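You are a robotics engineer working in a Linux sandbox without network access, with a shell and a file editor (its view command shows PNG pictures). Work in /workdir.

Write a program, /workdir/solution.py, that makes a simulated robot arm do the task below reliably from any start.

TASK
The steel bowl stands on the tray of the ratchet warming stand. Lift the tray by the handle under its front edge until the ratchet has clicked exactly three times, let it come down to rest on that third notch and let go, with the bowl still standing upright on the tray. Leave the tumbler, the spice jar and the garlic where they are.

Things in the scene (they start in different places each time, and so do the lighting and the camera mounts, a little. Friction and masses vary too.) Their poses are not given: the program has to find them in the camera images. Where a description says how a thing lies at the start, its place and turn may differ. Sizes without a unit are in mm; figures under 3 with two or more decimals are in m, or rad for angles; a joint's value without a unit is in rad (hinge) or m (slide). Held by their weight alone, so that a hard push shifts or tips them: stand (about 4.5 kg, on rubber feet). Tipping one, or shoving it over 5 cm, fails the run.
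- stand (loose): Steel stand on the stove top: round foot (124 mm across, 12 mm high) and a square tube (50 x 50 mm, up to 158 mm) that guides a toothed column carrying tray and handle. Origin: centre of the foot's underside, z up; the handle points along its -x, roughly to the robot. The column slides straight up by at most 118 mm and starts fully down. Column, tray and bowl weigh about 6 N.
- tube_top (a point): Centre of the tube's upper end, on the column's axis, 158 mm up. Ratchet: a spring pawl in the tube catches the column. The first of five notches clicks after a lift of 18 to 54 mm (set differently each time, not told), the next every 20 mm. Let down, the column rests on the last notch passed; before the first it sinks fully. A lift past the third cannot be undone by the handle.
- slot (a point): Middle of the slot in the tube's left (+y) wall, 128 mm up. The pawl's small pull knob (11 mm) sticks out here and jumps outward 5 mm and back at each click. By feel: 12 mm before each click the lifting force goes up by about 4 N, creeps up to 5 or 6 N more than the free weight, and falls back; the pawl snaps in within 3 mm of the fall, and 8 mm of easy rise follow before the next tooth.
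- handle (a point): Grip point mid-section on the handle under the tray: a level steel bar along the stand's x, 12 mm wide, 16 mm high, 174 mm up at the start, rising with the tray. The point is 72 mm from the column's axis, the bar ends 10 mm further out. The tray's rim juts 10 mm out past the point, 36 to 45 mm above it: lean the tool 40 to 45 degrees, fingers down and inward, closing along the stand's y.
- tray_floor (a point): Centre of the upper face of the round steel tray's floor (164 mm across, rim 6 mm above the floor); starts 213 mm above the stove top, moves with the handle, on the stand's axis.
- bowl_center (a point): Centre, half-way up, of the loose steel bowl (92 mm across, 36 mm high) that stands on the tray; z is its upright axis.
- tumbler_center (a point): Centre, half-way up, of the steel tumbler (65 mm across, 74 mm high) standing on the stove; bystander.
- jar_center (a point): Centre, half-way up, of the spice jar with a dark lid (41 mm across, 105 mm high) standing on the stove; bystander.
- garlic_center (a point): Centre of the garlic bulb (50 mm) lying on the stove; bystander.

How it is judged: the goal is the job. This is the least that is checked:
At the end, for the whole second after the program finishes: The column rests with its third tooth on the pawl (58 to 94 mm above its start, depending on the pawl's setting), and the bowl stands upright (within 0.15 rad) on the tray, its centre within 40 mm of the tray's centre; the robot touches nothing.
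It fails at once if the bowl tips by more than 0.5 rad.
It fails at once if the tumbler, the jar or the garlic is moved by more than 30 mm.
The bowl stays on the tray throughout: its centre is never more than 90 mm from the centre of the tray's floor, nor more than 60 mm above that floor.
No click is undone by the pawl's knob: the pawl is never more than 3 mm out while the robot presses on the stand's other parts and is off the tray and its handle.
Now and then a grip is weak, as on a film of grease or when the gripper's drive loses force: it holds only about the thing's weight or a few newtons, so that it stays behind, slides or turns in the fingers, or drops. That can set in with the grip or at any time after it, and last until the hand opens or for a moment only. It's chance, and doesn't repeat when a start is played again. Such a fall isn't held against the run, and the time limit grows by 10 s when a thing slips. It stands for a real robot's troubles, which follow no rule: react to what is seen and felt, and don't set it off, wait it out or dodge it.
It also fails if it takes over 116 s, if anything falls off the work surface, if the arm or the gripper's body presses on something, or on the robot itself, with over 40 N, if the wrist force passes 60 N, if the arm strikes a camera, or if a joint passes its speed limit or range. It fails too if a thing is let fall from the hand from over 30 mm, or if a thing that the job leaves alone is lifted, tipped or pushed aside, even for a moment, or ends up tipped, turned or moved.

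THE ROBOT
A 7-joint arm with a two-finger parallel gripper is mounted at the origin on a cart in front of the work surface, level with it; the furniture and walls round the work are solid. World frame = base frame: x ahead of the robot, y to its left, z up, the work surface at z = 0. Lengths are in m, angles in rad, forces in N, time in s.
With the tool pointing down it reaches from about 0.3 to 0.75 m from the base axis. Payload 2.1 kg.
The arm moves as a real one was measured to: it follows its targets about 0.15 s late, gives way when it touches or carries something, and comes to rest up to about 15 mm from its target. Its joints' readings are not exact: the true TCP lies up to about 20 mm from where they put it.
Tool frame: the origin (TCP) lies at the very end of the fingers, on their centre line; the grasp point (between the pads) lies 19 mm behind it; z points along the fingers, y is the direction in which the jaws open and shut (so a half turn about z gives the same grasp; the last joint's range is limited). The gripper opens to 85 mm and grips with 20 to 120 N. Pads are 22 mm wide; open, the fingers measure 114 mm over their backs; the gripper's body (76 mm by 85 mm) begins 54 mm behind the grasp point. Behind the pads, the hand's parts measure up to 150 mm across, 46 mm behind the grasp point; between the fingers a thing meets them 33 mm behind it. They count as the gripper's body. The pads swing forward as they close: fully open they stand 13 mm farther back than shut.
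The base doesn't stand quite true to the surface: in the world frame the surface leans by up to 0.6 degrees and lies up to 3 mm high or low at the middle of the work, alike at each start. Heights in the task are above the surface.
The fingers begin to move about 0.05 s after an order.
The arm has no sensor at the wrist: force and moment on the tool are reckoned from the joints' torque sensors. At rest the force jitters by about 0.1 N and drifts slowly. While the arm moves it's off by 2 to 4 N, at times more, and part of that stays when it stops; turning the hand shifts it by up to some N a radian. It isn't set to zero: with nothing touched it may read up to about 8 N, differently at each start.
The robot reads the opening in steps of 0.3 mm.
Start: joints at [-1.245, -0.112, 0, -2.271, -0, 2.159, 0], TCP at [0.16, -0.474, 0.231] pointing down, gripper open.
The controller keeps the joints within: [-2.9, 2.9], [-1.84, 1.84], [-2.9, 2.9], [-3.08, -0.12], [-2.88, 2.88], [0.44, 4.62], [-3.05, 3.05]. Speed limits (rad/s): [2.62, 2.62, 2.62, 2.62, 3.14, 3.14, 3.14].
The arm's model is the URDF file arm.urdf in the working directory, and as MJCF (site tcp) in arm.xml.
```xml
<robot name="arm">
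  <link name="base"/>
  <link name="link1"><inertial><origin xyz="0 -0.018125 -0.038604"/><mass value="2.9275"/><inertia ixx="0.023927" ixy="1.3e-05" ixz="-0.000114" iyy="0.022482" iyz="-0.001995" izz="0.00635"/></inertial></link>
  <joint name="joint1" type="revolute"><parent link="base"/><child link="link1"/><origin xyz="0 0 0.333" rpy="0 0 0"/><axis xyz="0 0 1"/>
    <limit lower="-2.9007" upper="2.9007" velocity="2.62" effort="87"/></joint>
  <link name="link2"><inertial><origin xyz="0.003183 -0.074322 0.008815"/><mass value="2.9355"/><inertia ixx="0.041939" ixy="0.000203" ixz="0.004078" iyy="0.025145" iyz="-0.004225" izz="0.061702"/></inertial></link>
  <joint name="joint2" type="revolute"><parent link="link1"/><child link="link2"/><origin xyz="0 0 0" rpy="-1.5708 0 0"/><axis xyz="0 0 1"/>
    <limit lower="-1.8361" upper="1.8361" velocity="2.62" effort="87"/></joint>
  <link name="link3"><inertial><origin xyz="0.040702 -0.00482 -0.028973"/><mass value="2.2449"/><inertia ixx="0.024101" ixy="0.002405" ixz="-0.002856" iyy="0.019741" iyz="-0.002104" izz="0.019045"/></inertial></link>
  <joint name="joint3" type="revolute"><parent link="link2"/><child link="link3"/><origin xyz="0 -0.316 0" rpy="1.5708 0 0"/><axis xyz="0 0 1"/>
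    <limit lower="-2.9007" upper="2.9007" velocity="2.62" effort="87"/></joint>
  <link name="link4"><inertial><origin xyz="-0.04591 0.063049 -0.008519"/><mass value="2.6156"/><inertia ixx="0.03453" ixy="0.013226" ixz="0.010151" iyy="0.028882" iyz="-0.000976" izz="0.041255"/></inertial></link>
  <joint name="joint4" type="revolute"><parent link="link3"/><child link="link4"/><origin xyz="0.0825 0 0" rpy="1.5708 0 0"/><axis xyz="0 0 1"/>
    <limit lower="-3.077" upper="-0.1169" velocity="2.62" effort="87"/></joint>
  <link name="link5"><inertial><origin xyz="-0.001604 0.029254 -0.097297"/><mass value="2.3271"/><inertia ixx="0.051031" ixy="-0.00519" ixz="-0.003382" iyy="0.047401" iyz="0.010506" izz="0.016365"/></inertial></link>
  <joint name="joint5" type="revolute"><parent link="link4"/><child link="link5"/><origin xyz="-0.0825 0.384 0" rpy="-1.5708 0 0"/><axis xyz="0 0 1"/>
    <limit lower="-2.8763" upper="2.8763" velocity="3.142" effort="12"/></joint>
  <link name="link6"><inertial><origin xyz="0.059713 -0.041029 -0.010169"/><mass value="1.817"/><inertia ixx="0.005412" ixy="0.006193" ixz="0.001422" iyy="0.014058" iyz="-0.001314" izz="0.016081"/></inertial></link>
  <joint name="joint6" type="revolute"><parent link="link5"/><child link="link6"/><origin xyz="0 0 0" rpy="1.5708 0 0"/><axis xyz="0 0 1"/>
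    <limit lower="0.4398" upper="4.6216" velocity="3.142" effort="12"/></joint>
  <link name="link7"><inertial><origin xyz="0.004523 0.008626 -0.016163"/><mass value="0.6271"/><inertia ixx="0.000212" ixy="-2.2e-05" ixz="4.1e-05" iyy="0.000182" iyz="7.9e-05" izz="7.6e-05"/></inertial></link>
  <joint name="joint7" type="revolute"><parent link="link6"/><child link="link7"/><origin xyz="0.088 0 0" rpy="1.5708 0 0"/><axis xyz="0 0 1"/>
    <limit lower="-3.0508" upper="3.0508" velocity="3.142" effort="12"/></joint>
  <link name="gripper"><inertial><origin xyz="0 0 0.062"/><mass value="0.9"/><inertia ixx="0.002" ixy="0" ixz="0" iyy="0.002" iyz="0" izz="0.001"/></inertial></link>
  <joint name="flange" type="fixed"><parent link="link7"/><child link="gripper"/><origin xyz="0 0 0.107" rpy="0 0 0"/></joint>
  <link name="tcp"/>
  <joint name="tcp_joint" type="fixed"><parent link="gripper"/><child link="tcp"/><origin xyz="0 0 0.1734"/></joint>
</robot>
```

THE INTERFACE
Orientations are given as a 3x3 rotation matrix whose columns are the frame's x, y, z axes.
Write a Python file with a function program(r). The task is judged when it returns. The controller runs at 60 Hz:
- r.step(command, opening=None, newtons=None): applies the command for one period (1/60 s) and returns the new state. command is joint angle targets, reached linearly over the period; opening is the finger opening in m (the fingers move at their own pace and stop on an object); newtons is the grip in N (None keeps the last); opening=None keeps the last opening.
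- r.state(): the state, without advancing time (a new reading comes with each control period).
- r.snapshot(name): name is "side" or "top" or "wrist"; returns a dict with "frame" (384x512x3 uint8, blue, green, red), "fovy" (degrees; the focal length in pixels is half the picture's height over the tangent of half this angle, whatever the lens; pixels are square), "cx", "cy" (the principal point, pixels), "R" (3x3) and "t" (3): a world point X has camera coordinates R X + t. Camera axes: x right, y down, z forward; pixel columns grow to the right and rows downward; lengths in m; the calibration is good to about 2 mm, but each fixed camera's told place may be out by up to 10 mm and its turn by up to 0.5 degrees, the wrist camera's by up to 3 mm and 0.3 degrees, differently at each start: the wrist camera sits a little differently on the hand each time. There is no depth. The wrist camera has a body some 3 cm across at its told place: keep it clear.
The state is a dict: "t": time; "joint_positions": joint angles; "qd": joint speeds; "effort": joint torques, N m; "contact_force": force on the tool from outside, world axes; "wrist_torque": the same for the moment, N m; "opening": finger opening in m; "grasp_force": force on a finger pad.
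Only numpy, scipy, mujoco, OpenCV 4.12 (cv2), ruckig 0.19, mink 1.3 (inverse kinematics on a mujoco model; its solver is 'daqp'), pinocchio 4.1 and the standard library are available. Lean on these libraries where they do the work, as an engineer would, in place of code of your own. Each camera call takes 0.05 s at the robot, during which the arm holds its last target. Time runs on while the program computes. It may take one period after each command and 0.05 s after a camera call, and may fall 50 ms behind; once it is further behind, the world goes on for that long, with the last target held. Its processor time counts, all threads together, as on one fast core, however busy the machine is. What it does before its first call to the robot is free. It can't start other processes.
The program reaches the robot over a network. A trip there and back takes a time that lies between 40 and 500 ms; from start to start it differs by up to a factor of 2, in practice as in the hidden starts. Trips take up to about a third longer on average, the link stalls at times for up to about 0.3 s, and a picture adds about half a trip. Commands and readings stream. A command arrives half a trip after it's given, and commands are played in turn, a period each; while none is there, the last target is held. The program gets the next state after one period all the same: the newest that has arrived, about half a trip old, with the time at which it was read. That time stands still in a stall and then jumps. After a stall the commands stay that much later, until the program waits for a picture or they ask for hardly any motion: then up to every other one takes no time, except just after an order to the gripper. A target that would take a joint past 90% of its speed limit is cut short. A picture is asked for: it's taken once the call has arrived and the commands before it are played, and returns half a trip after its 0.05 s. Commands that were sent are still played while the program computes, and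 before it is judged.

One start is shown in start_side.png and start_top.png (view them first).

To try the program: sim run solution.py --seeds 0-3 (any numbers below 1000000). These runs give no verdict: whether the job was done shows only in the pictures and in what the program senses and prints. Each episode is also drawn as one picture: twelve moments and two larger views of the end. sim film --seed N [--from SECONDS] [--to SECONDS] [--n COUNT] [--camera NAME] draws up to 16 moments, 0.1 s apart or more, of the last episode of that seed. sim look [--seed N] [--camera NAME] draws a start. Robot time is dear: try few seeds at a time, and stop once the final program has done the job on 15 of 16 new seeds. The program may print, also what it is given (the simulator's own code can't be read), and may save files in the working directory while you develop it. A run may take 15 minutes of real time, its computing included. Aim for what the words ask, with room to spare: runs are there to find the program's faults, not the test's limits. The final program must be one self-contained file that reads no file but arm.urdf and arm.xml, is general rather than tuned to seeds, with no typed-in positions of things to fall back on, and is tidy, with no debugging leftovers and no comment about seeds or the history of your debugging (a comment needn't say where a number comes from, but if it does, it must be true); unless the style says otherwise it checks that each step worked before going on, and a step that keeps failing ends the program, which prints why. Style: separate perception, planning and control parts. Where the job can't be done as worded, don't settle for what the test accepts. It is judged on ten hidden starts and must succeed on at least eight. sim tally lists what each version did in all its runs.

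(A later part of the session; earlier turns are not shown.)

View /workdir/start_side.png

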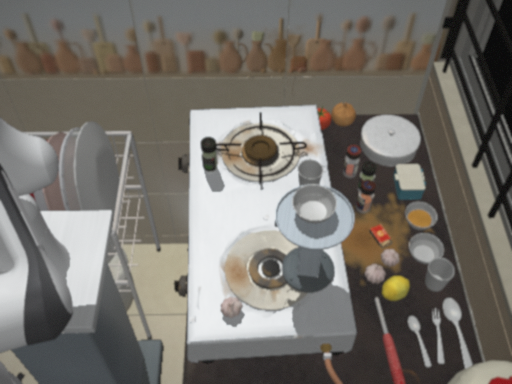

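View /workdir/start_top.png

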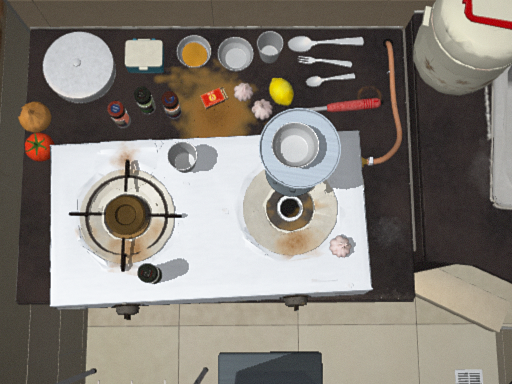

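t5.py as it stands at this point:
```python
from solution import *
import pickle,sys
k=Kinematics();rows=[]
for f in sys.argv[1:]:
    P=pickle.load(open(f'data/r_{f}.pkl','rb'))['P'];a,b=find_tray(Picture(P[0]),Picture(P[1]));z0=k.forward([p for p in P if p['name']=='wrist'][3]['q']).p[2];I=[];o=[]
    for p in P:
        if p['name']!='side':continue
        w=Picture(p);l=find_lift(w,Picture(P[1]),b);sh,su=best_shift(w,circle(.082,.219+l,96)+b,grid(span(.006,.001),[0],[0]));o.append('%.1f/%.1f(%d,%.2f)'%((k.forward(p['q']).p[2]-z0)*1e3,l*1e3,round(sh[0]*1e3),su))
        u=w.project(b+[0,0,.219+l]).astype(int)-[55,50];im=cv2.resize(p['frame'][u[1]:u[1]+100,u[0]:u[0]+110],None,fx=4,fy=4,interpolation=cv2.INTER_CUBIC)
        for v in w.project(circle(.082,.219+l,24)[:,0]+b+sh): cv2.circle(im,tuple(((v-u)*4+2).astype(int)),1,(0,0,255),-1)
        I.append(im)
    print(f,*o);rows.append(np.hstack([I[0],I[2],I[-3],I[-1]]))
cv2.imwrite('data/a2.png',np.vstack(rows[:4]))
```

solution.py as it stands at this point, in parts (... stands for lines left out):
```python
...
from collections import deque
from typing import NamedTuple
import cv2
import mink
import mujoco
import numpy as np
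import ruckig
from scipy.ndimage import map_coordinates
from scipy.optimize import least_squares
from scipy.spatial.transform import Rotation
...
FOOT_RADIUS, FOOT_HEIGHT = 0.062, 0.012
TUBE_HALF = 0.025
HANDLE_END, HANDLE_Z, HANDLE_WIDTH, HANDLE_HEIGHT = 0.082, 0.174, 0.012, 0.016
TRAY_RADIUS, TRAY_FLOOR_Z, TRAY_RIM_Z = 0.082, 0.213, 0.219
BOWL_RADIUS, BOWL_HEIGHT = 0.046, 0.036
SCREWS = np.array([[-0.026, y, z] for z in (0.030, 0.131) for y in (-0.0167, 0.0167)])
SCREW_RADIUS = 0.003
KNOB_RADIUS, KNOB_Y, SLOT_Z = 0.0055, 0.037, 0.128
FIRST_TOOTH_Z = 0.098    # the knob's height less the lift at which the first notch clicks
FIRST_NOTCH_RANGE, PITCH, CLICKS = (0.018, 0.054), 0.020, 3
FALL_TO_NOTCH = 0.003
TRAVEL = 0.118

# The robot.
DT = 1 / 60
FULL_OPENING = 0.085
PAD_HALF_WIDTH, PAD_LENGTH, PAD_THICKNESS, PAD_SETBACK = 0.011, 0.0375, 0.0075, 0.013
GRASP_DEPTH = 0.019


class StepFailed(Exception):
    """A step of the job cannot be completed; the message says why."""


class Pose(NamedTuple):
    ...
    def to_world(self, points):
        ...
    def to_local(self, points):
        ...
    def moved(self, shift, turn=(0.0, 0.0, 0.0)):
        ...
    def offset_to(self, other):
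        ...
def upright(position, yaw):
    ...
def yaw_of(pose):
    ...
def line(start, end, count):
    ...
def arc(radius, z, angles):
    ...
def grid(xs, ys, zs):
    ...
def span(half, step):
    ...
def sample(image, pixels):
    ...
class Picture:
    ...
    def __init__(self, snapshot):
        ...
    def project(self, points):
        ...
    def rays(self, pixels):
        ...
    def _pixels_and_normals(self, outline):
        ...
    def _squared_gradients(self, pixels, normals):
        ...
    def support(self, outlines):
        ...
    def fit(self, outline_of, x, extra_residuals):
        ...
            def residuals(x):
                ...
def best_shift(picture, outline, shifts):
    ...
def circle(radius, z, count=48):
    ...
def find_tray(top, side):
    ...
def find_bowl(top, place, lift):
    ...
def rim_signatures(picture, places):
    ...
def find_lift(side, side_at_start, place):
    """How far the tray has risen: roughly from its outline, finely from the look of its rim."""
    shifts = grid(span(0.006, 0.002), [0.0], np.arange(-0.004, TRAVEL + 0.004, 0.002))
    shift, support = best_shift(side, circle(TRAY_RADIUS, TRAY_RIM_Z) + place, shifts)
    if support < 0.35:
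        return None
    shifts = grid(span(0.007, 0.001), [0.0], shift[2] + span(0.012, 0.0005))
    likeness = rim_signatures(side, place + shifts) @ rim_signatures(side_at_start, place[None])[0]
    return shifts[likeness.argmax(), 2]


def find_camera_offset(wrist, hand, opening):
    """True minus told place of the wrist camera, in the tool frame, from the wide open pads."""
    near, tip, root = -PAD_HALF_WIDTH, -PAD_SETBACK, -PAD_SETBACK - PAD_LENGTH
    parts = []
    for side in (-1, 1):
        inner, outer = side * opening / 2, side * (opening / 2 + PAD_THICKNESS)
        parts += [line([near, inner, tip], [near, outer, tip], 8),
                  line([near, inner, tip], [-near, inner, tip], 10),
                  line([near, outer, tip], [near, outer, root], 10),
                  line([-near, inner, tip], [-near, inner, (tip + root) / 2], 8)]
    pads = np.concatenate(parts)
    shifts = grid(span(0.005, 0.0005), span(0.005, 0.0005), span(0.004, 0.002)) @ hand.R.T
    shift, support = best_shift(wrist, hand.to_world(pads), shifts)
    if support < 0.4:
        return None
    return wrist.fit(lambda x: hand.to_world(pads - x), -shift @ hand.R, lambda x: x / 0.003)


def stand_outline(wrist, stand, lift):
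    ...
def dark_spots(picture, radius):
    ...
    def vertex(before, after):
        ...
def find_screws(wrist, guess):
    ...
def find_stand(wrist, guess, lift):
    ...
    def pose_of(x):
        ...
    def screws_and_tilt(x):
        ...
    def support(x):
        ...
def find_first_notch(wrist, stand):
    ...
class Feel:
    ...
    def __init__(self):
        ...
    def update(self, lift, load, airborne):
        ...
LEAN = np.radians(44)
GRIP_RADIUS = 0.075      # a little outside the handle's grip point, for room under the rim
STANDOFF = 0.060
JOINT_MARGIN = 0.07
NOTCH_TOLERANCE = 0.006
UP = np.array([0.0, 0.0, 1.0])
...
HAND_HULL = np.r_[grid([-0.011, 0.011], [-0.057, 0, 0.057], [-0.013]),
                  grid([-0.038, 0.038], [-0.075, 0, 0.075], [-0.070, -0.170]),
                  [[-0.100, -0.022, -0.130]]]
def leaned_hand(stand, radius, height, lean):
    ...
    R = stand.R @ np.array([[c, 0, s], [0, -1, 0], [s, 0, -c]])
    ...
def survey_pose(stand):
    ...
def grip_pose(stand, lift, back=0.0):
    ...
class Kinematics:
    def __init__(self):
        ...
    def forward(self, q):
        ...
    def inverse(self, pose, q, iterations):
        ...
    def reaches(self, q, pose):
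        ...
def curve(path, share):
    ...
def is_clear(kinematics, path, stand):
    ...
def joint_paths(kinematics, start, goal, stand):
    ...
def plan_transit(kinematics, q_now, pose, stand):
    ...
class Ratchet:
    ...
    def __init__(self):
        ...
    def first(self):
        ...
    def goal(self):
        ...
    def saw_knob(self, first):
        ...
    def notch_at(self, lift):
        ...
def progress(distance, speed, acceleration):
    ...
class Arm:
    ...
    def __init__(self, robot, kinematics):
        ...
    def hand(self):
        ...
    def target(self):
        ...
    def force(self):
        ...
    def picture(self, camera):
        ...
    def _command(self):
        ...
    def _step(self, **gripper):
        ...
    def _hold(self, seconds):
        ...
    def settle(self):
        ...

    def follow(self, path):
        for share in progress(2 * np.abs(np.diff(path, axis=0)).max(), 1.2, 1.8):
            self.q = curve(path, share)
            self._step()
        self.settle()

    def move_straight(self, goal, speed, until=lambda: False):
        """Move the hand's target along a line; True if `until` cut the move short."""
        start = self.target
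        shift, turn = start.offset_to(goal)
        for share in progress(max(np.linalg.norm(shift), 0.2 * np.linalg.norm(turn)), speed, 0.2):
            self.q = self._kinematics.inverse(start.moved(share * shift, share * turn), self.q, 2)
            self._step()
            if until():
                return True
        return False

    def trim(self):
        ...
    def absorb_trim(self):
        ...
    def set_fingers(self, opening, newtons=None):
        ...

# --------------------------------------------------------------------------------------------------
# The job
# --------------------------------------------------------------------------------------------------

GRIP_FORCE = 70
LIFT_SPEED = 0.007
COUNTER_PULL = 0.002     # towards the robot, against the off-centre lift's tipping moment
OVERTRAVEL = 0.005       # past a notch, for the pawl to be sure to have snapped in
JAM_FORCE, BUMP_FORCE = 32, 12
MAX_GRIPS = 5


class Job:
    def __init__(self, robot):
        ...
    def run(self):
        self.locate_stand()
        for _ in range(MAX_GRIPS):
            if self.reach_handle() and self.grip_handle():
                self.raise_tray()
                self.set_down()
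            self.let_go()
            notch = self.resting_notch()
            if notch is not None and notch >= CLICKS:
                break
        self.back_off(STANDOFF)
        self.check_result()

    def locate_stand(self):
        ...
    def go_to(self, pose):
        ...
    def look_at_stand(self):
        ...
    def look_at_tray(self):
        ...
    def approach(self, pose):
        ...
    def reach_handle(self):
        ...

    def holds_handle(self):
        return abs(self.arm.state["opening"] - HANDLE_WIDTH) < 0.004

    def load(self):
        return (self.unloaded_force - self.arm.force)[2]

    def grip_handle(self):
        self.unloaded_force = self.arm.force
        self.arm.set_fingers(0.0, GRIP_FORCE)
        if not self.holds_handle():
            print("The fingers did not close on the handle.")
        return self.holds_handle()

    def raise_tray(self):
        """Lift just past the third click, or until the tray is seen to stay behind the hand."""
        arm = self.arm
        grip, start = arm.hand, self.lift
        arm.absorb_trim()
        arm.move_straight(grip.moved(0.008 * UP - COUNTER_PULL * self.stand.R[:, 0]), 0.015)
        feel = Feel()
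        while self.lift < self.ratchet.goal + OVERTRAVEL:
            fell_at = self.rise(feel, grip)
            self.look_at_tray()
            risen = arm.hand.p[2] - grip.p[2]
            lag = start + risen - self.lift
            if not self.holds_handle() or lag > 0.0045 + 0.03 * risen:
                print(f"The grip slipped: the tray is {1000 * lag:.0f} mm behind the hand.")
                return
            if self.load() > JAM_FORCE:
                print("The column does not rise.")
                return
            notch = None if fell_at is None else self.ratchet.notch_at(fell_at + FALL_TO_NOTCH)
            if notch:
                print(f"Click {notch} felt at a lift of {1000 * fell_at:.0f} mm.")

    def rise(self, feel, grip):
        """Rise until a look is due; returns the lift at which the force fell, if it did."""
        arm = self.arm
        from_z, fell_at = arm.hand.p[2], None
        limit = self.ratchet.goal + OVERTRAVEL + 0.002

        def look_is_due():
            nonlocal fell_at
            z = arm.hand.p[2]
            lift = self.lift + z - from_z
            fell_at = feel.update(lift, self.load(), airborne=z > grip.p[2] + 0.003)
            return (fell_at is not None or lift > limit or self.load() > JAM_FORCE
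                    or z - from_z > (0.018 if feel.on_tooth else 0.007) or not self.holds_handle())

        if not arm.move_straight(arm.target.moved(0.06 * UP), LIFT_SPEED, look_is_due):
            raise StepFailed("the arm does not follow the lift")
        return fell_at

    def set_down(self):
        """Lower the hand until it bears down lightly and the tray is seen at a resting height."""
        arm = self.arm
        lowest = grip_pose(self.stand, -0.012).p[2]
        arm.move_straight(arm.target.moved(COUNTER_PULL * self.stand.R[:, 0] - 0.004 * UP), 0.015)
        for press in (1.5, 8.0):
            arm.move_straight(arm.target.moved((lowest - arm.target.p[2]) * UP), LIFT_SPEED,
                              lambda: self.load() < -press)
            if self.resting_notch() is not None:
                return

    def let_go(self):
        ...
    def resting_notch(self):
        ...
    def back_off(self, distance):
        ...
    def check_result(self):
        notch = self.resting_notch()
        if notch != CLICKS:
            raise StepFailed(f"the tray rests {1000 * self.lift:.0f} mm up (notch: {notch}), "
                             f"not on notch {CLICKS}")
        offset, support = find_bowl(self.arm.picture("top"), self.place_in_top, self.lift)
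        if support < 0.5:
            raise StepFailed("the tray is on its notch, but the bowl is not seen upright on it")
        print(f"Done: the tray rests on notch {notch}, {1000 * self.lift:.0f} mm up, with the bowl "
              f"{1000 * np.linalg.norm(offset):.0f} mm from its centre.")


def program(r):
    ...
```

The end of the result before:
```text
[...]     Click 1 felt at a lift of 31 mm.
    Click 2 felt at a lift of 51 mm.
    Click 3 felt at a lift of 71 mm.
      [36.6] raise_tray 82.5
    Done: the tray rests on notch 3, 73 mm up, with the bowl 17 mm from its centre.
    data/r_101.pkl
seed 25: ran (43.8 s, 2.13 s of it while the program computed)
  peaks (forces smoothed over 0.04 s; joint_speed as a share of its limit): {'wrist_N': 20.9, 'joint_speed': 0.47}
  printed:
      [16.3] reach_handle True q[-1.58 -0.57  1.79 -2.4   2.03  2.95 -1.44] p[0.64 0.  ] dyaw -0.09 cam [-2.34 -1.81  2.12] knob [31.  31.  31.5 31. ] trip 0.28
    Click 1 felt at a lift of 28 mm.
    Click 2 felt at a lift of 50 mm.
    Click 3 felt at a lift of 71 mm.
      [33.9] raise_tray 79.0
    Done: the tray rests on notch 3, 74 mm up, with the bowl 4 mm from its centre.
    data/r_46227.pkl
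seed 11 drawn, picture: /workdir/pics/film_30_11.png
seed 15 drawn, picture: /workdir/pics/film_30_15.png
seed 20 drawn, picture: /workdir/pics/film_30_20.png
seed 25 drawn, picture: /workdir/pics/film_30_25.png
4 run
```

```bash
cd /workdir; python3 pl.py 46227 96521; python3 t5.py 46227 101 19874
```

View /workdir/data/a0.png

View /workdir/pics/film_30_25.png

```text
46227 65.6/0.0(-2,0.72) 10.6/9.5(-3,0.75) 20.3/19.5(-4,0.73) 38.4/38.0(-6,0.77) 56.4/56.0(-6,0.61) 56.5/57.0(-6,0.62) 80.1/79.0(-6,0.68) 73.1/73.5(-6,0.67) 66.7/74.0(-6,0.66) 68.9/74.0(-6,0.62)
101 68.8/0.0(0,0.74) 11.7/9.0(0,0.85) 22.8/21.0(-1,0.82) 44.9/43.0(-1,0.85) 65.8/62.5(-2,0.79) 85.8/82.5(-5,0.81) 75.4/73.0(-3,0.81) 65.3/73.0(-2,0.77) 64.9/73.0(-2,0.76)
19874 71.7/0.0(0,0.77) 10.9/9.5(4,0.76) 21.2/20.0(4,0.79) 31.2/30.0(5,0.78) 40.1/39.0(4,0.80) 60.8/59.0(2,0.84) 81.6/80.0(2,0.83) 101.8/101.0(0,0.72) 91.2/90.5(2,0.80) 88.2/89.5(2,0.76) 88.6/89.5(2,0.74)
```

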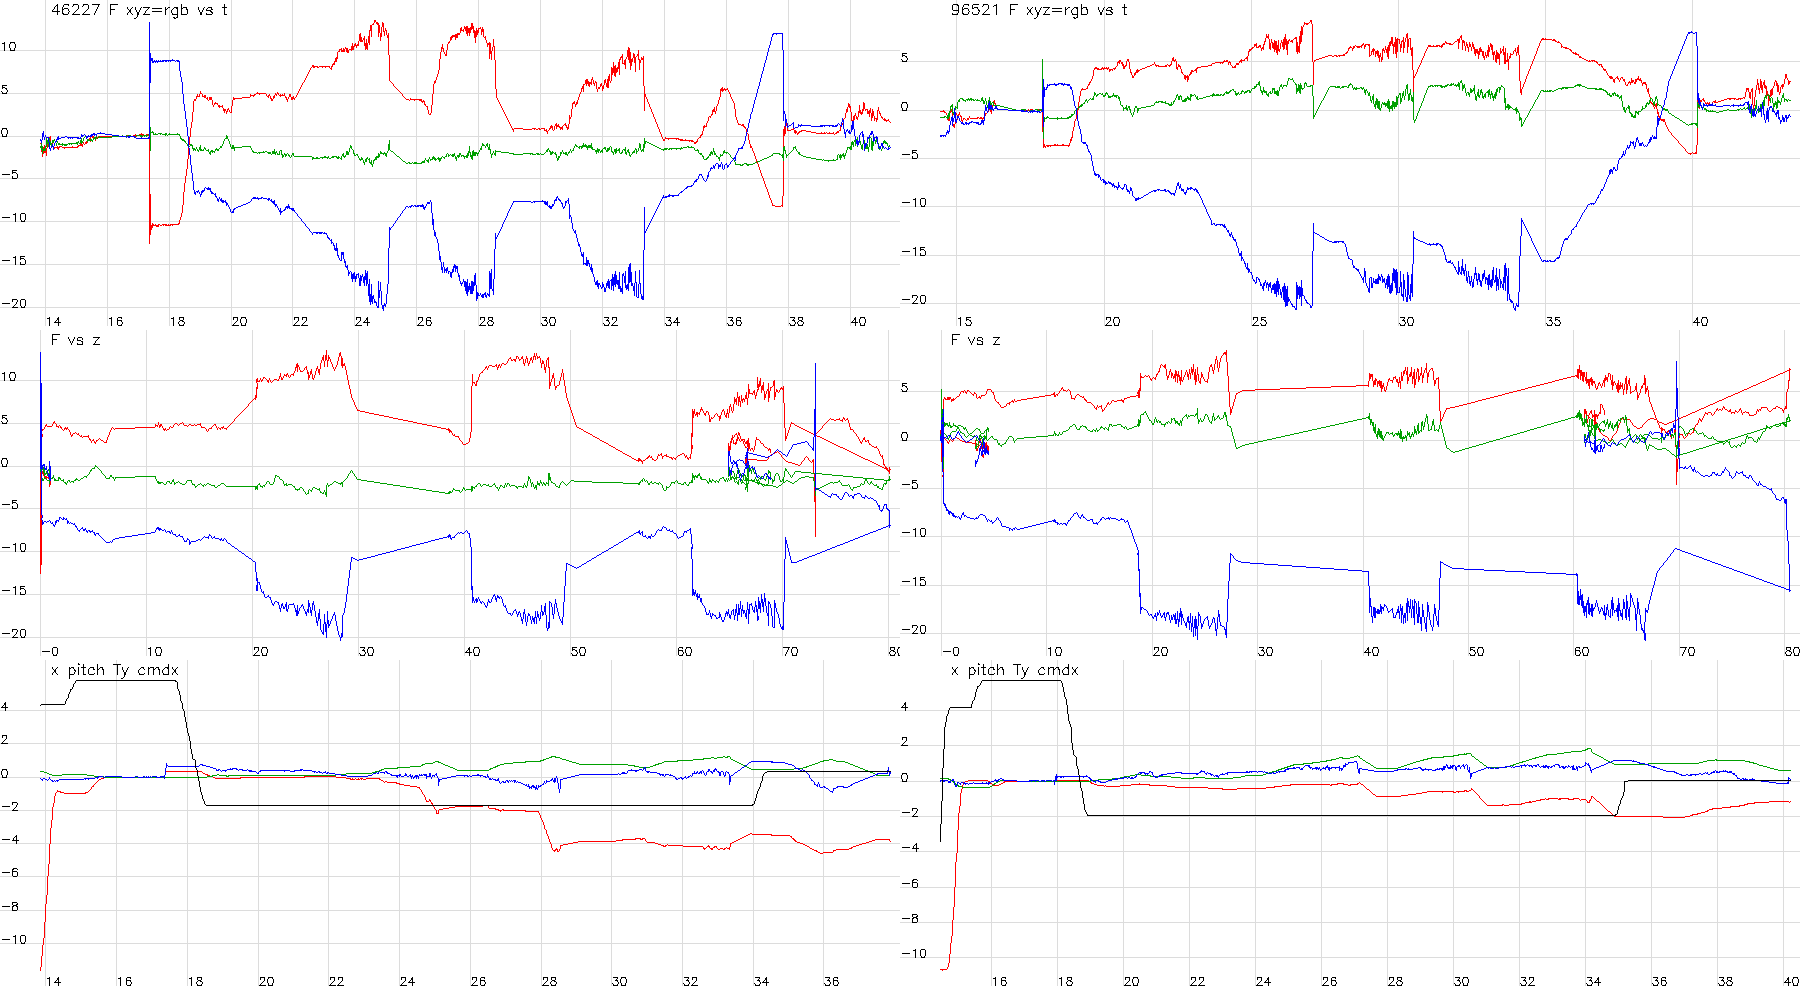

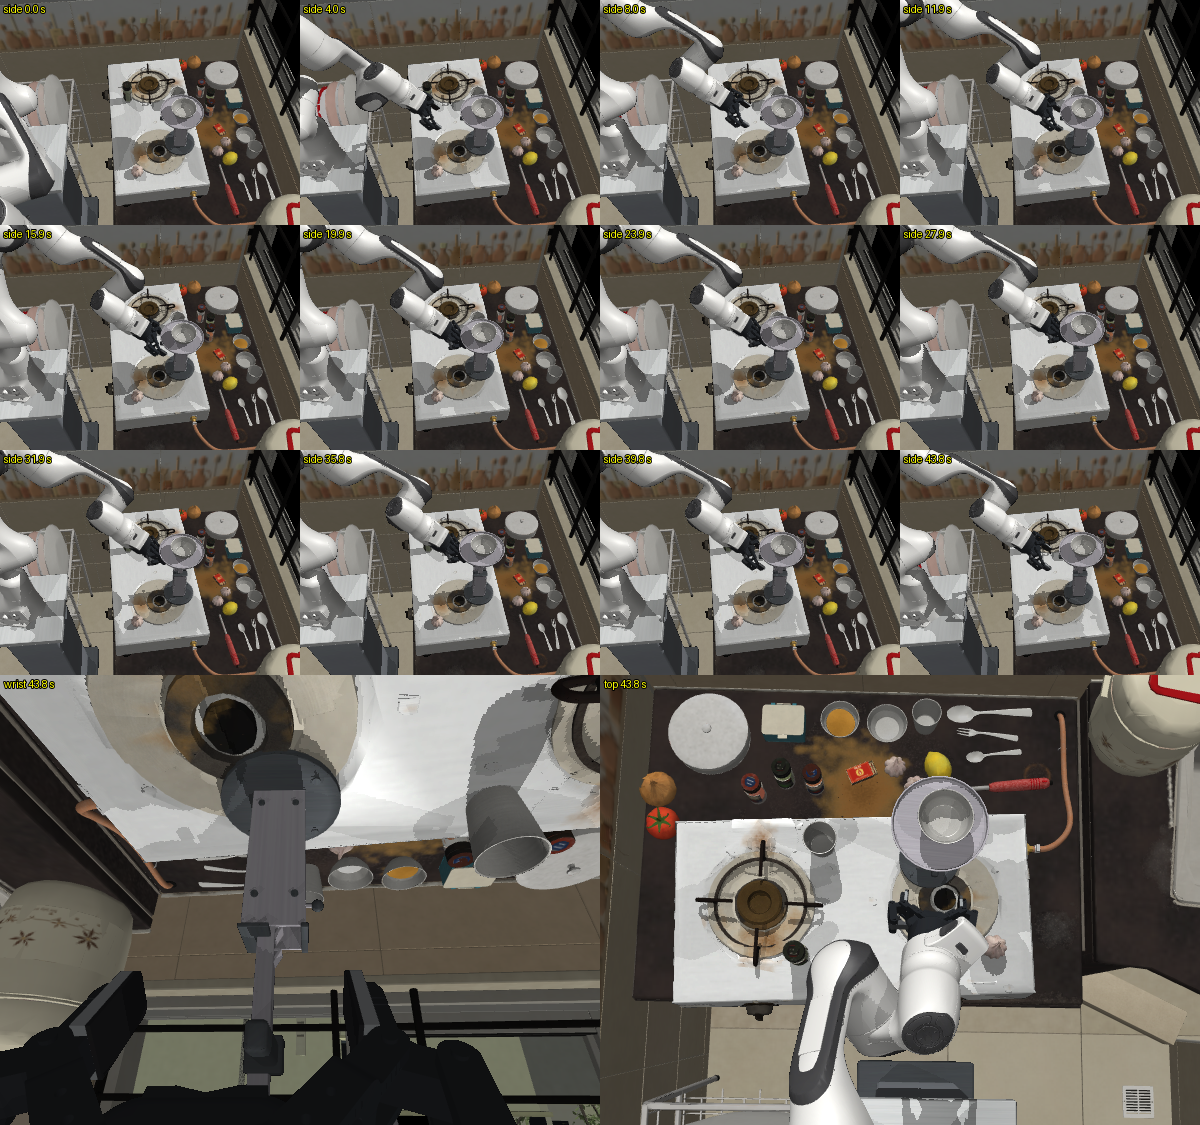

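```bash
cd /workdir; python3 - <<'E'
s=open('solution.py').read()
def rep(a,b):
    global s
    assert s.count(a)==1,a
    s=s.replace(a,b)
rep('''    def move_straight(self, goal, speed, until=lambda: False):
        """Move the hand's target along a line; True if `until` cut the move short."""''','''    def move_straight(self, goal, speed, until=lambda: False, drift=lambda: 0.0):
        """Move along a line, which itself moves at the velocity `drift`; True if ended by `until`."""''')
rep('''speed, 0.2):
''','''speed, 0.2):
            start = start.moved(drift() * DT)
''')
rep("COUNTER_PULL = 0.002     # towards the robot, against the off-centre lift's tipping moment\n","GIVE = 0.0008            # m/s per newton of sideways force beyond the allowed band\n")
rep("0.008 * UP - COUNTER_PULL * self.stand.R[:, 0]","0.008 * UP")
rep("        arm.move_straight(arm.target.moved(COUNTER_PULL * self.stand.R[:, 0] - 0.004 * UP), 0.015)\n","")
rep("        if not arm.move_straight(arm.target.moved(0.06 * UP), LIFT_SPEED, look_is_due):","        above = arm.target.moved(0.06 * UP)\n        if not arm.move_straight(above, LIFT_SPEED, look_is_due, self.give_way):")
rep('''    def grip_handle''','''    def give_way(self):
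        """The velocity that relieves sideways force. A light pull stays: it steadies the stand."""
        axes = upright(self.stand.p, yaw_of(self.stand)).R[:, :2]
        force = (self.arm.force - self.unloaded_force) @ axes
        excess = force - np.clip(force, [-1.5, -3.5], [6.0, 3.5])
        return GIVE * axes @ np.clip(excess, -4, 4)

    def grip_handle''')
rep('''            notch = self.resting_notch()
            if notch is not None and notch >= CLICKS:
''','''            self.resting_notch()
            if self.lift > self.ratchet.goal - PITCH / 2:
''')
rep('''fell_at:.0f} mm.")
''','''fell_at:.0f} mm.")
            if notch == CLICKS and self.lift > fell_at + FALL_TO_NOTCH + OVERTRAVEL:
                return
''')
rep("shifts = grid(span(0.006, 0.002), [0.0], np.arange","shifts = grid(span(0.012, 0.003), [0.0], np.arange")
rep("grid(span(0.007, 0.001), [0.0], shift[2] + span(0.012, 0.0005))","shift + grid(span(0.007, 0.001), [0.0], span(0.012, 0.0005))")
rep("PAD_HALF_WIDTH, PAD_LENGTH, PAD_THICKNESS, PAD_SETBACK = 0.011, 0.0375, 0.0075, 0.013\n","PAD_HALF_WIDTH, PAD_LENGTH, PAD_THICKNESS = 0.011, 0.0375, 0.0075\nPAD_TIPS = np.array([0.0015, 0.0, -0.015])    # between the open pads' visible ends, tool frame\n")
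rep("near, tip, root = -PAD_HALF_WIDTH, -PAD_SETBACK, -PAD_SETBACK - PAD_LENGTH","near, tip, root = -PAD_HALF_WIDTH, 0.0, -PAD_LENGTH")
rep("pads = np.concatenate(parts)","pads = np.concatenate(parts) + PAD_TIPS")
rep("FALL_TO_NOTCH = 0.003\n","FALL_TO_NOTCH = 0.003    # the lifting force falls this far below a notch\n")
rep('''        """Move along a line, which itself moves at the velocity `drift`; True if ended by `until`."""''','''        """Move along a line that itself moves at velocity `drift`; True if ended by `until`."""''')
open('solution.py','w').write(s)
E
awk 'length>100' solution.py; cat solution.py wrap.py > dev.py; sim run dev.py --seeds 25,100-102; python3 pl.py $(ls -t data/r_* | head -4 | sed 's/[^0-9]//g'); python3 -c "
import cv2,numpy as np;a=cv2.imread('data/a0.png');a=np.vstack([a[:330],a[660:]]);cv2.imwrite('data/a0.png',np.vstack([a[:,:1800],a[:,1800:]]))"
```

View /workdir/data/a0.png

```text
seed 25: ran (43.78 s, 2.17 s of it while the program computed)
  peaks (forces smoothed over 0.04 s; joint_speed as a share of its limit): {'wrist_N': 19.52, 'joint_speed': 0.47}
  printed:
      [16.3] reach_handle True q[-1.57 -0.56  1.79 -2.4   2.02  2.95 -1.42] p[0.64 0.  ] dyaw -0.10 cam [-0.84 -1.81  0.14] knob [31.5 32.  31.  31. ] trip 0.28
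    Click 1 felt at a lift of 29 mm.
    Click 2 felt at a lift of 49 mm.
    Click 3 felt at a lift of 68 mm.
      [33.8] raise_tray 76.0
    Done: the tray rests on notch 3, 72 mm up, with the bowl 6 mm from its centre.
    data/r_46227.pkl
seed 100: ran (53.98 s, 2.22 s of it while the program computed)
  peaks (forces smoothed over 0.04 s; joint_speed as a share of its limit): {'wrist_N': 19.32, 'joint_speed': 0.47}
  printed:
      [16.8] reach_handle True q[ 0.51  0.05 -0.42 -2.43 -1.72  2.9   2.04] p[0.63 0.05] dyaw -0.38 cam [-1.25 -0.34 -0.03] knob [54.5 54.5 54. ] trip 0.38
    Click 1 felt at a lift of 51 mm.
    Click 2 felt at a lift of 69 mm.
    Click 3 felt at a lift of 91 mm.
      [41.1] raise_tray 103.5
    Done: the tray rests on notch 3, 94 mm up, with the bowl 25 mm from its centre.
    data/r_55683.pkl
seed 101: ran (48.54 s, 2.2 s of it while the program computed)
  peaks (forces smoothed over 0.04 s; joint_speed as a share of its limit): {'wrist_N': 18.57, 'joint_speed': 0.46}
  printed:
      [16.0] reach_handle True q[-0.46  0.09  0.43 -2.33  2.12  3.12 -2.23] p[ 0.63 -0.08] dyaw 0.19 cam [-0.93  0.2   0.69] knob [36.5 36.5 36.  36.5] trip 0.34
    Click 1 felt at a lift of 33 mm.
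    Click 2 felt at a lift of 53 mm.
    Click 3 felt at a lift of 72 mm.
      [36.0] raise_tray 85.0
    Done: the tray rests on notch 3, 75 mm up, with the bowl 21 mm from its centre.
    data/r_96303.pkl
seed 102: ran (45.76 s, 2.08 s of it while the program computed)
  peaks (forces smoothed over 0.04 s; joint_speed as a share of its limit): {'wrist_N': 19.33, 'joint_speed': 0.36}
  printed:
      [17.4] reach_handle True q[-0.16  0.23  0.76 -2.52  1.36  3.85 -0.73] p[0.59 0.08] dyaw -0.38 cam [ 1.68 -0.38 -3.97] knob [24.  23.5 23.5] trip 0.34
    Click 1 felt at a lift of 19 mm.
    Click 2 felt at a lift of 40 mm.
    Click 3 felt at a lift of 60 mm.
      [34.3] raise_tray 72.5
    Done: the tray rests on notch 3, 62 mm up, with the bowl 6 mm from its centre.
    data/r_10016.pkl
seed 25 drawn, picture: /workdir/pics/film_34_25.png
seed 100 drawn, picture: /workdir/pics/film_34_100.png
seed 101 drawn, picture: /workdir/pics/film_34_101.png
seed 102 drawn, picture: /workdir/pics/film_34_102.png
4 run
```

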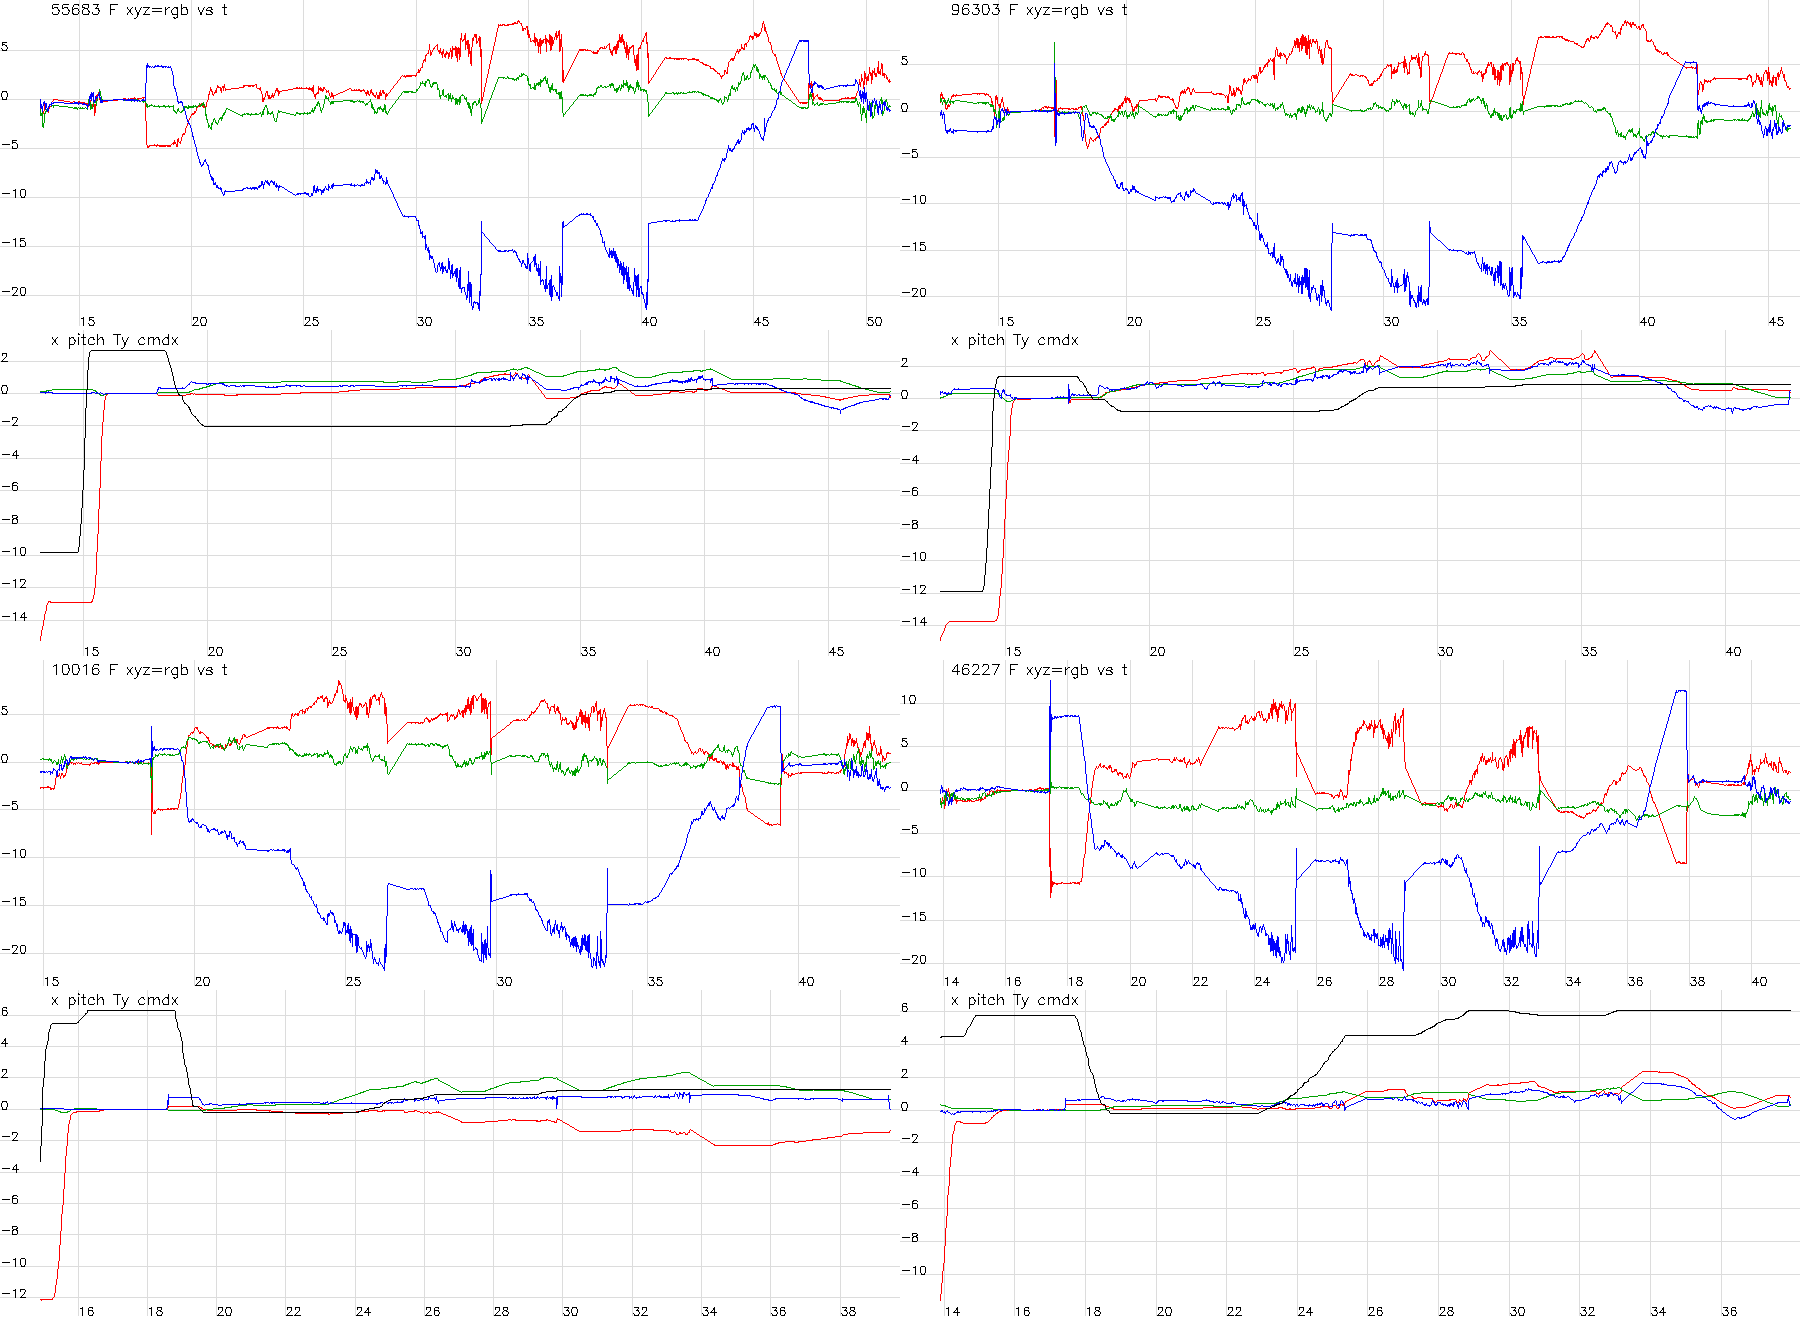

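```bash
cd /workdir; sed -n '1,40p;/^class Feel/,/^def leaned_hand/p;/^# The job/,$p' solution.py; python3 -c "
from solution import *
import pickle
for f in (55683,96303,10016,46227):
    P=pickle.load(open(f'data/r_{f}.pkl','rb'))['P'];a,b=find_tray(Picture(P[0]),Picture(P[1]));print('bowl at start',np.linalg.norm(find_bowl(Picture(P[0]),a,0)[0]))"
```

```bash
cd /workdir; sim run solution.py --seeds 1000-1007
```

```text
"""Lift the tray of the ratchet warming stand onto its third notch.

Perception finds the stand, planning chooses hand poses and arm postures, control moves the arm,
and the job at the end of the file puts the steps in order and checks each of them.
"""
from collections import deque
from typing import NamedTuple

import cv2
import mink
import mujoco
import numpy as np
import ruckig
from scipy.ndimage import map_coordinates
from scipy.optimize import least_squares
from scipy.spatial.transform import Rotation

# The stand, in its own frame.
FOOT_RADIUS, FOOT_HEIGHT = 0.062, 0.012
TUBE_HALF = 0.025
HANDLE_END, HANDLE_Z, HANDLE_WIDTH, HANDLE_HEIGHT = 0.082, 0.174, 0.012, 0.016
TRAY_RADIUS, TRAY_FLOOR_Z, TRAY_RIM_Z = 0.082, 0.213, 0.219
BOWL_RADIUS, BOWL_HEIGHT = 0.046, 0.036
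SCREWS = np.array([[-0.026, y, z] for z in (0.030, 0.131) for y in (-0.0167, 0.0167)])
SCREW_RADIUS = 0.003
KNOB_RADIUS, KNOB_Y, SLOT_Z = 0.0055, 0.037, 0.128
FIRST_TOOTH_Z = 0.098    # the knob's height less the lift at which the first notch clicks
FIRST_NOTCH_RANGE, PITCH, CLICKS = (0.018, 0.054), 0.020, 3
FALL_TO_NOTCH = 0.003    # the lifting force falls this far below a notch
TRAVEL = 0.118

# The robot.
DT = 1 / 60
FULL_OPENING = 0.085
PAD_HALF_WIDTH, PAD_LENGTH, PAD_THICKNESS = 0.011, 0.0375, 0.0075
PAD_TIPS = np.array([0.0015, 0.0, -0.015])    # between the open pads' visible ends, tool frame
GRASP_DEPTH = 0.019


class StepFailed(Exception):
class Feel:
    """Reads the ratchet from the lifting force: high on a tooth, falling sharply at the click."""

    def __init__(self):
        self._recent = deque(maxlen=45)
        self._lightest = np.inf
        self.on_tooth = False

    def update(self, lift, load, airborne):
        """Take in a reading; returns the lift at which the force fell, if it just has."""
        if airborne:
            self._lightest = min(self._lightest, load)
        self.on_tooth = load > self._lightest + 3.0
        self._recent.append((lift, load))
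        lifts, loads = np.array(self._recent).T
        high = np.percentile(loads, 75)
        if high - load < 3.5:
            return None
        self._recent.clear()
        return lifts[loads > high - 1.5][-1]


# --------------------------------------------------------------------------------------------------
# Planning
# --------------------------------------------------------------------------------------------------

LEAN = np.radians(44)
GRIP_RADIUS = 0.075      # a little outside the handle's grip point, for room under the rim
STANDOFF = 0.060
JOINT_MARGIN = 0.07
NOTCH_TOLERANCE = 0.006
UP = np.array([0.0, 0.0, 1.0])
# Outer points of fingers, gripper body and wrist camera, in the tool frame.
HAND_HULL = np.r_[grid([-0.011, 0.011], [-0.057, 0, 0.057], [-0.013]),
                  grid([-0.038, 0.038], [-0.075, 0, 0.075], [-0.070, -0.170]),
                  [[-0.100, -0.022, -0.130]]]


def leaned_hand(stand, radius, height, lean):
# The job
# --------------------------------------------------------------------------------------------------

GRIP_FORCE = 70
LIFT_SPEED = 0.007
GIVE = 0.0008            # m/s per newton of sideways force beyond the allowed band
OVERTRAVEL = 0.005       # past a notch, for the pawl to be sure to have snapped in
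JAM_FORCE, BUMP_FORCE = 32, 12
MAX_GRIPS = 5


class Job:
    def __init__(self, robot):
        self.kinematics = Kinematics()
        self.arm = Arm(robot, self.kinematics)
        self.ratchet = Ratchet()
        self.stand = self.place_in_top = self.place_in_side = None
        self.side_at_start = self.camera_offset = self.unloaded_force = None
        self.lift = 0.0

    def run(self):
        self.locate_stand()
        for _ in range(MAX_GRIPS):
            if self.reach_handle() and self.grip_handle():
                self.raise_tray()
                self.set_down()
            self.let_go()
            self.resting_notch()
            if self.lift > self.ratchet.goal - PITCH / 2:
                break
        self.back_off(STANDOFF)
        self.check_result()

    def locate_stand(self):
        for _ in range(3):
            top, self.side_at_start = self.arm.picture("top"), self.arm.picture("side")
            places = find_tray(top, self.side_at_start)
            if places is not None:
                break
        else:
            raise StepFailed("the fixed cameras do not show the tray")
        self.place_in_top, self.place_in_side = places
        place = np.mean(places, axis=0)
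        self.stand = upright(place, np.arctan2(place[1], place[0]))
        self.go_to(survey_pose(self.stand))
        self.look_at_stand()
        self.go_to(grip_pose(self.stand, self.lift, STANDOFF))
        self.look_at_stand()

    def go_to(self, pose):
        self.arm.follow(plan_transit(self.kinematics, self.arm.q, pose, self.stand))

    def look_at_stand(self):
        """Update the stand's pose from the wrist camera, changing the viewpoint if need be."""
        for sideways in (0.0, 0.012, -0.024):
            if sideways:
                shift = self.stand.R @ [-0.012, sideways, 0.0]
                self.arm.move_straight(self.arm.target.moved(shift), 0.04)
                self.arm.settle()
            wrist, hand = self.arm.picture("wrist"), self.arm.hand
            if self.camera_offset is None:
                self.camera_offset = find_camera_offset(wrist, hand, self.arm.state["opening"])
            if self.camera_offset is not None:
                wrist.origin += hand.R @ self.camera_offset
            stand = find_stand(wrist, self.stand, self.lift)
            if stand is not None:
                self.stand = stand
                if self.lift < NOTCH_TOLERANCE:
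                    self.ratchet.saw_knob(find_first_notch(wrist, stand))
                return
        raise StepFailed("the wrist camera does not show the stand")

    def look_at_tray(self):
        for _ in range(3):
            lift = find_lift(self.arm.picture("side"), self.side_at_start, self.place_in_side)
            if lift is not None:
                self.lift = lift
                return
        raise StepFailed("the side camera does not show the tray")

    def approach(self, pose):
        """Move near the handle and look again; False if the hand met something and backed off."""
        arm, force = self.arm, self.arm.force
        bumped = arm.move_straight(pose, 0.04,
                                   lambda: np.linalg.norm(arm.force - force) > BUMP_FORCE)
        if bumped:
            print("The hand met something on its way to the handle.")
            self.back_off(0.04)
        else:
            arm.settle()
            if np.linalg.norm(arm.hand.p - arm.target.p) > 0.0015:
                arm.trim()
        self.look_at_stand()
        return not bumped

    def reach_handle(self):
        """Bring the open fingers round the handle; True once the wrist camera shows them there."""
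        is_far = np.linalg.norm(self.arm.hand.p - grip_pose(self.stand, self.lift).p) > 0.03
        if is_far and not self.approach(grip_pose(self.stand, self.lift, back=0.015)):
            return False
        pose = grip_pose(self.stand, self.lift)
        for _ in range(3):
            if not self.approach(pose):
                return False
            shift, turn = self.arm.hand.offset_to(grip_pose(self.stand, self.lift))
            if np.linalg.norm(shift) < 0.0045 and np.linalg.norm(turn) < 0.07:
                return True
            pose = pose.moved(shift / 2, turn / 2)  # a full correction overshoots if joints reverse
        print("The hand did not line up with the handle.")
        return False

    def holds_handle(self):
        return abs(self.arm.state["opening"] - HANDLE_WIDTH) < 0.004

    def load(self):
        return (self.unloaded_force - self.arm.force)[2]

    def give_way(self):
        """The velocity that relieves sideways force. A light pull stays: it steadies the stand."""
        axes = upright(self.stand.p, yaw_of(self.stand)).R[:, :2]
        force = (self.arm.force - self.unloaded_force) @ axes
        excess = force - np.clip(force, [-1.5, -3.5], [6.0, 3.5])
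        return GIVE * axes @ np.clip(excess, -4, 4)

    def grip_handle(self):
        self.unloaded_force = self.arm.force
        self.arm.set_fingers(0.0, GRIP_FORCE)
        if not self.holds_handle():
            print("The fingers did not close on the handle.")
        return self.holds_handle()

    def raise_tray(self):
        """Lift just past the third click, or until the tray is seen to stay behind the hand."""
        arm = self.arm
        grip, start = arm.hand, self.lift
        arm.absorb_trim()
        arm.move_straight(grip.moved(0.008 * UP), 0.015)
        feel = Feel()
        while self.lift < self.ratchet.goal + OVERTRAVEL:
            fell_at = self.rise(feel, grip)
            self.look_at_tray()
            risen = arm.hand.p[2] - grip.p[2]
            lag = start + risen - self.lift
            if not self.holds_handle() or lag > 0.0045 + 0.03 * risen:
                print(f"The grip slipped: the tray is {1000 * lag:.0f} mm behind the hand.")
                return
            if self.load() > JAM_FORCE:
                print("The column does not rise.")
                return
            notch = None if fell_at is None else self.ratchet.notch_at(fell_at + FALL_TO_NOTCH)
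            if notch:
                print(f"Click {notch} felt at a lift of {1000 * fell_at:.0f} mm.")
            if notch == CLICKS and self.lift > fell_at + FALL_TO_NOTCH + OVERTRAVEL:
                return

    def rise(self, feel, grip):
        """Rise until a look is due; returns the lift at which the force fell, if it did."""
        arm = self.arm
        from_z, fell_at = arm.hand.p[2], None
        limit = self.ratchet.goal + OVERTRAVEL + 0.002

        def look_is_due():
            nonlocal fell_at
            z = arm.hand.p[2]
            lift = self.lift + z - from_z
            fell_at = feel.update(lift, self.load(), airborne=z > grip.p[2] + 0.003)
            return (fell_at is not None or lift > limit or self.load() > JAM_FORCE
                    or z - from_z > (0.018 if feel.on_tooth else 0.007) or not self.holds_handle())

        above = arm.target.moved(0.06 * UP)
        if not arm.move_straight(above, LIFT_SPEED, look_is_due, self.give_way):
            raise StepFailed("the arm does not follow the lift")
        return fell_at

    def set_down(self):
        """Lower the hand until it bears down lightly and the tray is seen at a resting height."""
        arm = self.arm
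        lowest = grip_pose(self.stand, -0.012).p[2]
        for press in (1.5, 8.0):
            arm.move_straight(arm.target.moved((lowest - arm.target.p[2]) * UP), LIFT_SPEED,
                              lambda: self.load() < -press)
            if self.resting_notch() is not None:
                return

    def let_go(self):
        for _ in range(3):
            self.arm.set_fingers(FULL_OPENING)
            if self.arm.state["opening"] > FULL_OPENING - 0.01:
                return
        raise StepFailed("the fingers do not open")

    def resting_notch(self):
        self.look_at_tray()
        return self.ratchet.notch_at(self.lift)

    def back_off(self, distance):
        self.arm.move_straight(self.arm.target.moved(-distance * self.stand.R[:, 0]), 0.05)
        self.arm.settle()

    def check_result(self):
        notch = self.resting_notch()
        if notch != CLICKS:
            raise StepFailed(f"the tray rests {1000 * self.lift:.0f} mm up (notch: {notch}), "
                             f"not on notch {CLICKS}")
        offset, support = find_bowl(self.arm.picture("top"), self.place_in_top, self.lift)
        if support < 0.5:
            raise StepFailed("the tray is on its notch, but the bowl is not seen upright on it")
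        print(f"Done: the tray rests on notch {notch}, {1000 * self.lift:.0f} mm up, with the bowl "
              f"{1000 * np.linalg.norm(offset):.0f} mm from its centre.")


def program(r):
    cv2.setNumThreads(1)
    try:
        Job(r).run()
    except StepFailed as failure:
        print(f"Stopped: {failure}.")
bowl at start 0.022627416997969482
bowl at start 0.010198039027185628
bowl at start 0.01897366596101024
bowl at start 0.008944271909999147
```

```text
seed 1000: ran (49.44 s, 2.05 s of it while the program computed)
  peaks (forces smoothed over 0.04 s; joint_speed as a share of its limit): {'wrist_N': 18.87, 'joint_speed': 0.47}
  printed:
    Click 1 felt at a lift of 51 mm.
    Click 2 felt at a lift of 71 mm.
    Click 3 felt at a lift of 91 mm.
    Done: the tray rests on notch 3, 94 mm up, with the bowl 2 mm from its centre.
seed 1001: ran (47.82 s, 1.96 s of it while the program computed)
  peaks (forces smoothed over 0.04 s; joint_speed as a share of its limit): {'wrist_N': 19.14, 'joint_speed': 0.46}
  printed:
    Click 1 felt at a lift of 24 mm.
    Click 2 felt at a lift of 45 mm.
    Click 3 felt at a lift of 65 mm.
    Done: the tray rests on notch 3, 68 mm up, with the bowl 23 mm from its centre.
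seed 1002: ran (50.45 s, 2.17 s of it while the program computed)
  peaks (forces smoothed over 0.04 s; joint_speed as a share of its limit): {'wrist_N': 19.64, 'joint_speed': 0.47}
  printed:
    Click 1 felt at a lift of 28 mm.
    Click 2 felt at a lift of 47 mm.
    Click 3 felt at a lift of 69 mm.
    Done: the tray rests on notch 3, 71 mm up, with the bowl 4 mm from its centre.
seed 1003: ran (46.02 s, 1.98 s of it while the program computed)
  peaks (forces smoothed over 0.04 s; joint_speed as a share of its limit): {'wrist_N': 19.2, 'joint_speed': 0.47}
  printed:
    Click 1 felt at a lift of 21 mm.
    Click 2 felt at a lift of 41 mm.
    Click 3 felt at a lift of 62 mm.
    Done: the tray rests on notch 3, 65 mm up, with the bowl 13 mm from its centre.
seed 1004: ran (40.85 s, 2.07 s of it while the program computed)
  peaks (forces smoothed over 0.04 s; joint_speed as a share of its limit): {'wrist_N': 19.19, 'joint_speed': 0.47}
  printed:
    Click 1 felt at a lift of 23 mm.
    Click 2 felt at a lift of 37 mm.
    Click 3 felt at a lift of 56 mm.
    Done: the tray rests on notch 3, 62 mm up, with the bowl 10 mm from its centre.
seed 1005: ran (51.63 s, 2.03 s of it while the program computed)
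  peaks (forces smoothed over 0.04 s; joint_speed as a share of its limit): {'wrist_N': 18.64, 'joint_speed': 0.38}
  printed:
    Click 1 felt at a lift of 33 mm.
    Click 2 felt at a lift of 55 mm.
    Click 3 felt at a lift of 74 mm.
    Done: the tray rests on notch 3, 76 mm up, with the bowl 16 mm from its centre.
seed 1006: ran (49.62 s, 2.11 s of it while the program computed)
  peaks (forces smoothed over 0.04 s; joint_speed as a share of its limit): {'wrist_N': 19.59, 'joint_speed': 0.43}
  printed:
    Click 1 felt at a lift of 20 mm.
    Click 2 felt at a lift of 40 mm.
    Click 3 felt at a lift of 61 mm.
    Done: the tray rests on notch 3, 63 mm up, with the bowl 12 mm from its centre.
seed 1007: ran (52.23 s, 2.04 s of it while the program computed)
  peaks (forces smoothed over 0.04 s; joint_speed as a share of its limit): {'wrist_N': 19.15, 'joint_speed': 0.47}
  printed:
    Click 1 felt at a lift of 38 mm.
    Click 2 felt at a lift of 58 mm.
    Click 3 felt at a lift of 79 mm.
    Done: the tray rests on notch 3, 82 mm up, with the bowl 24 mm from its centre.
seed 1000 drawn, picture: /workdir/pics/film_42_1000.png
seed 1001 drawn, picture: /workdir/pics/film_42_1001.png
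seed 1002 drawn, picture: /workdir/pics/film_42_1002.png
seed 1003 drawn, picture: /workdir/pics/film_42_1003.png
seed 1004 drawn, picture: /workdir/pics/film_42_1004.png
seed 1005 drawn, picture: /workdir/pics/film_42_1005.png
seed 1006 drawn, picture: /workdir/pics/film_42_1006.png
seed 1007 drawn, picture: /workdir/pics/film_42_1007.png
8 run
```

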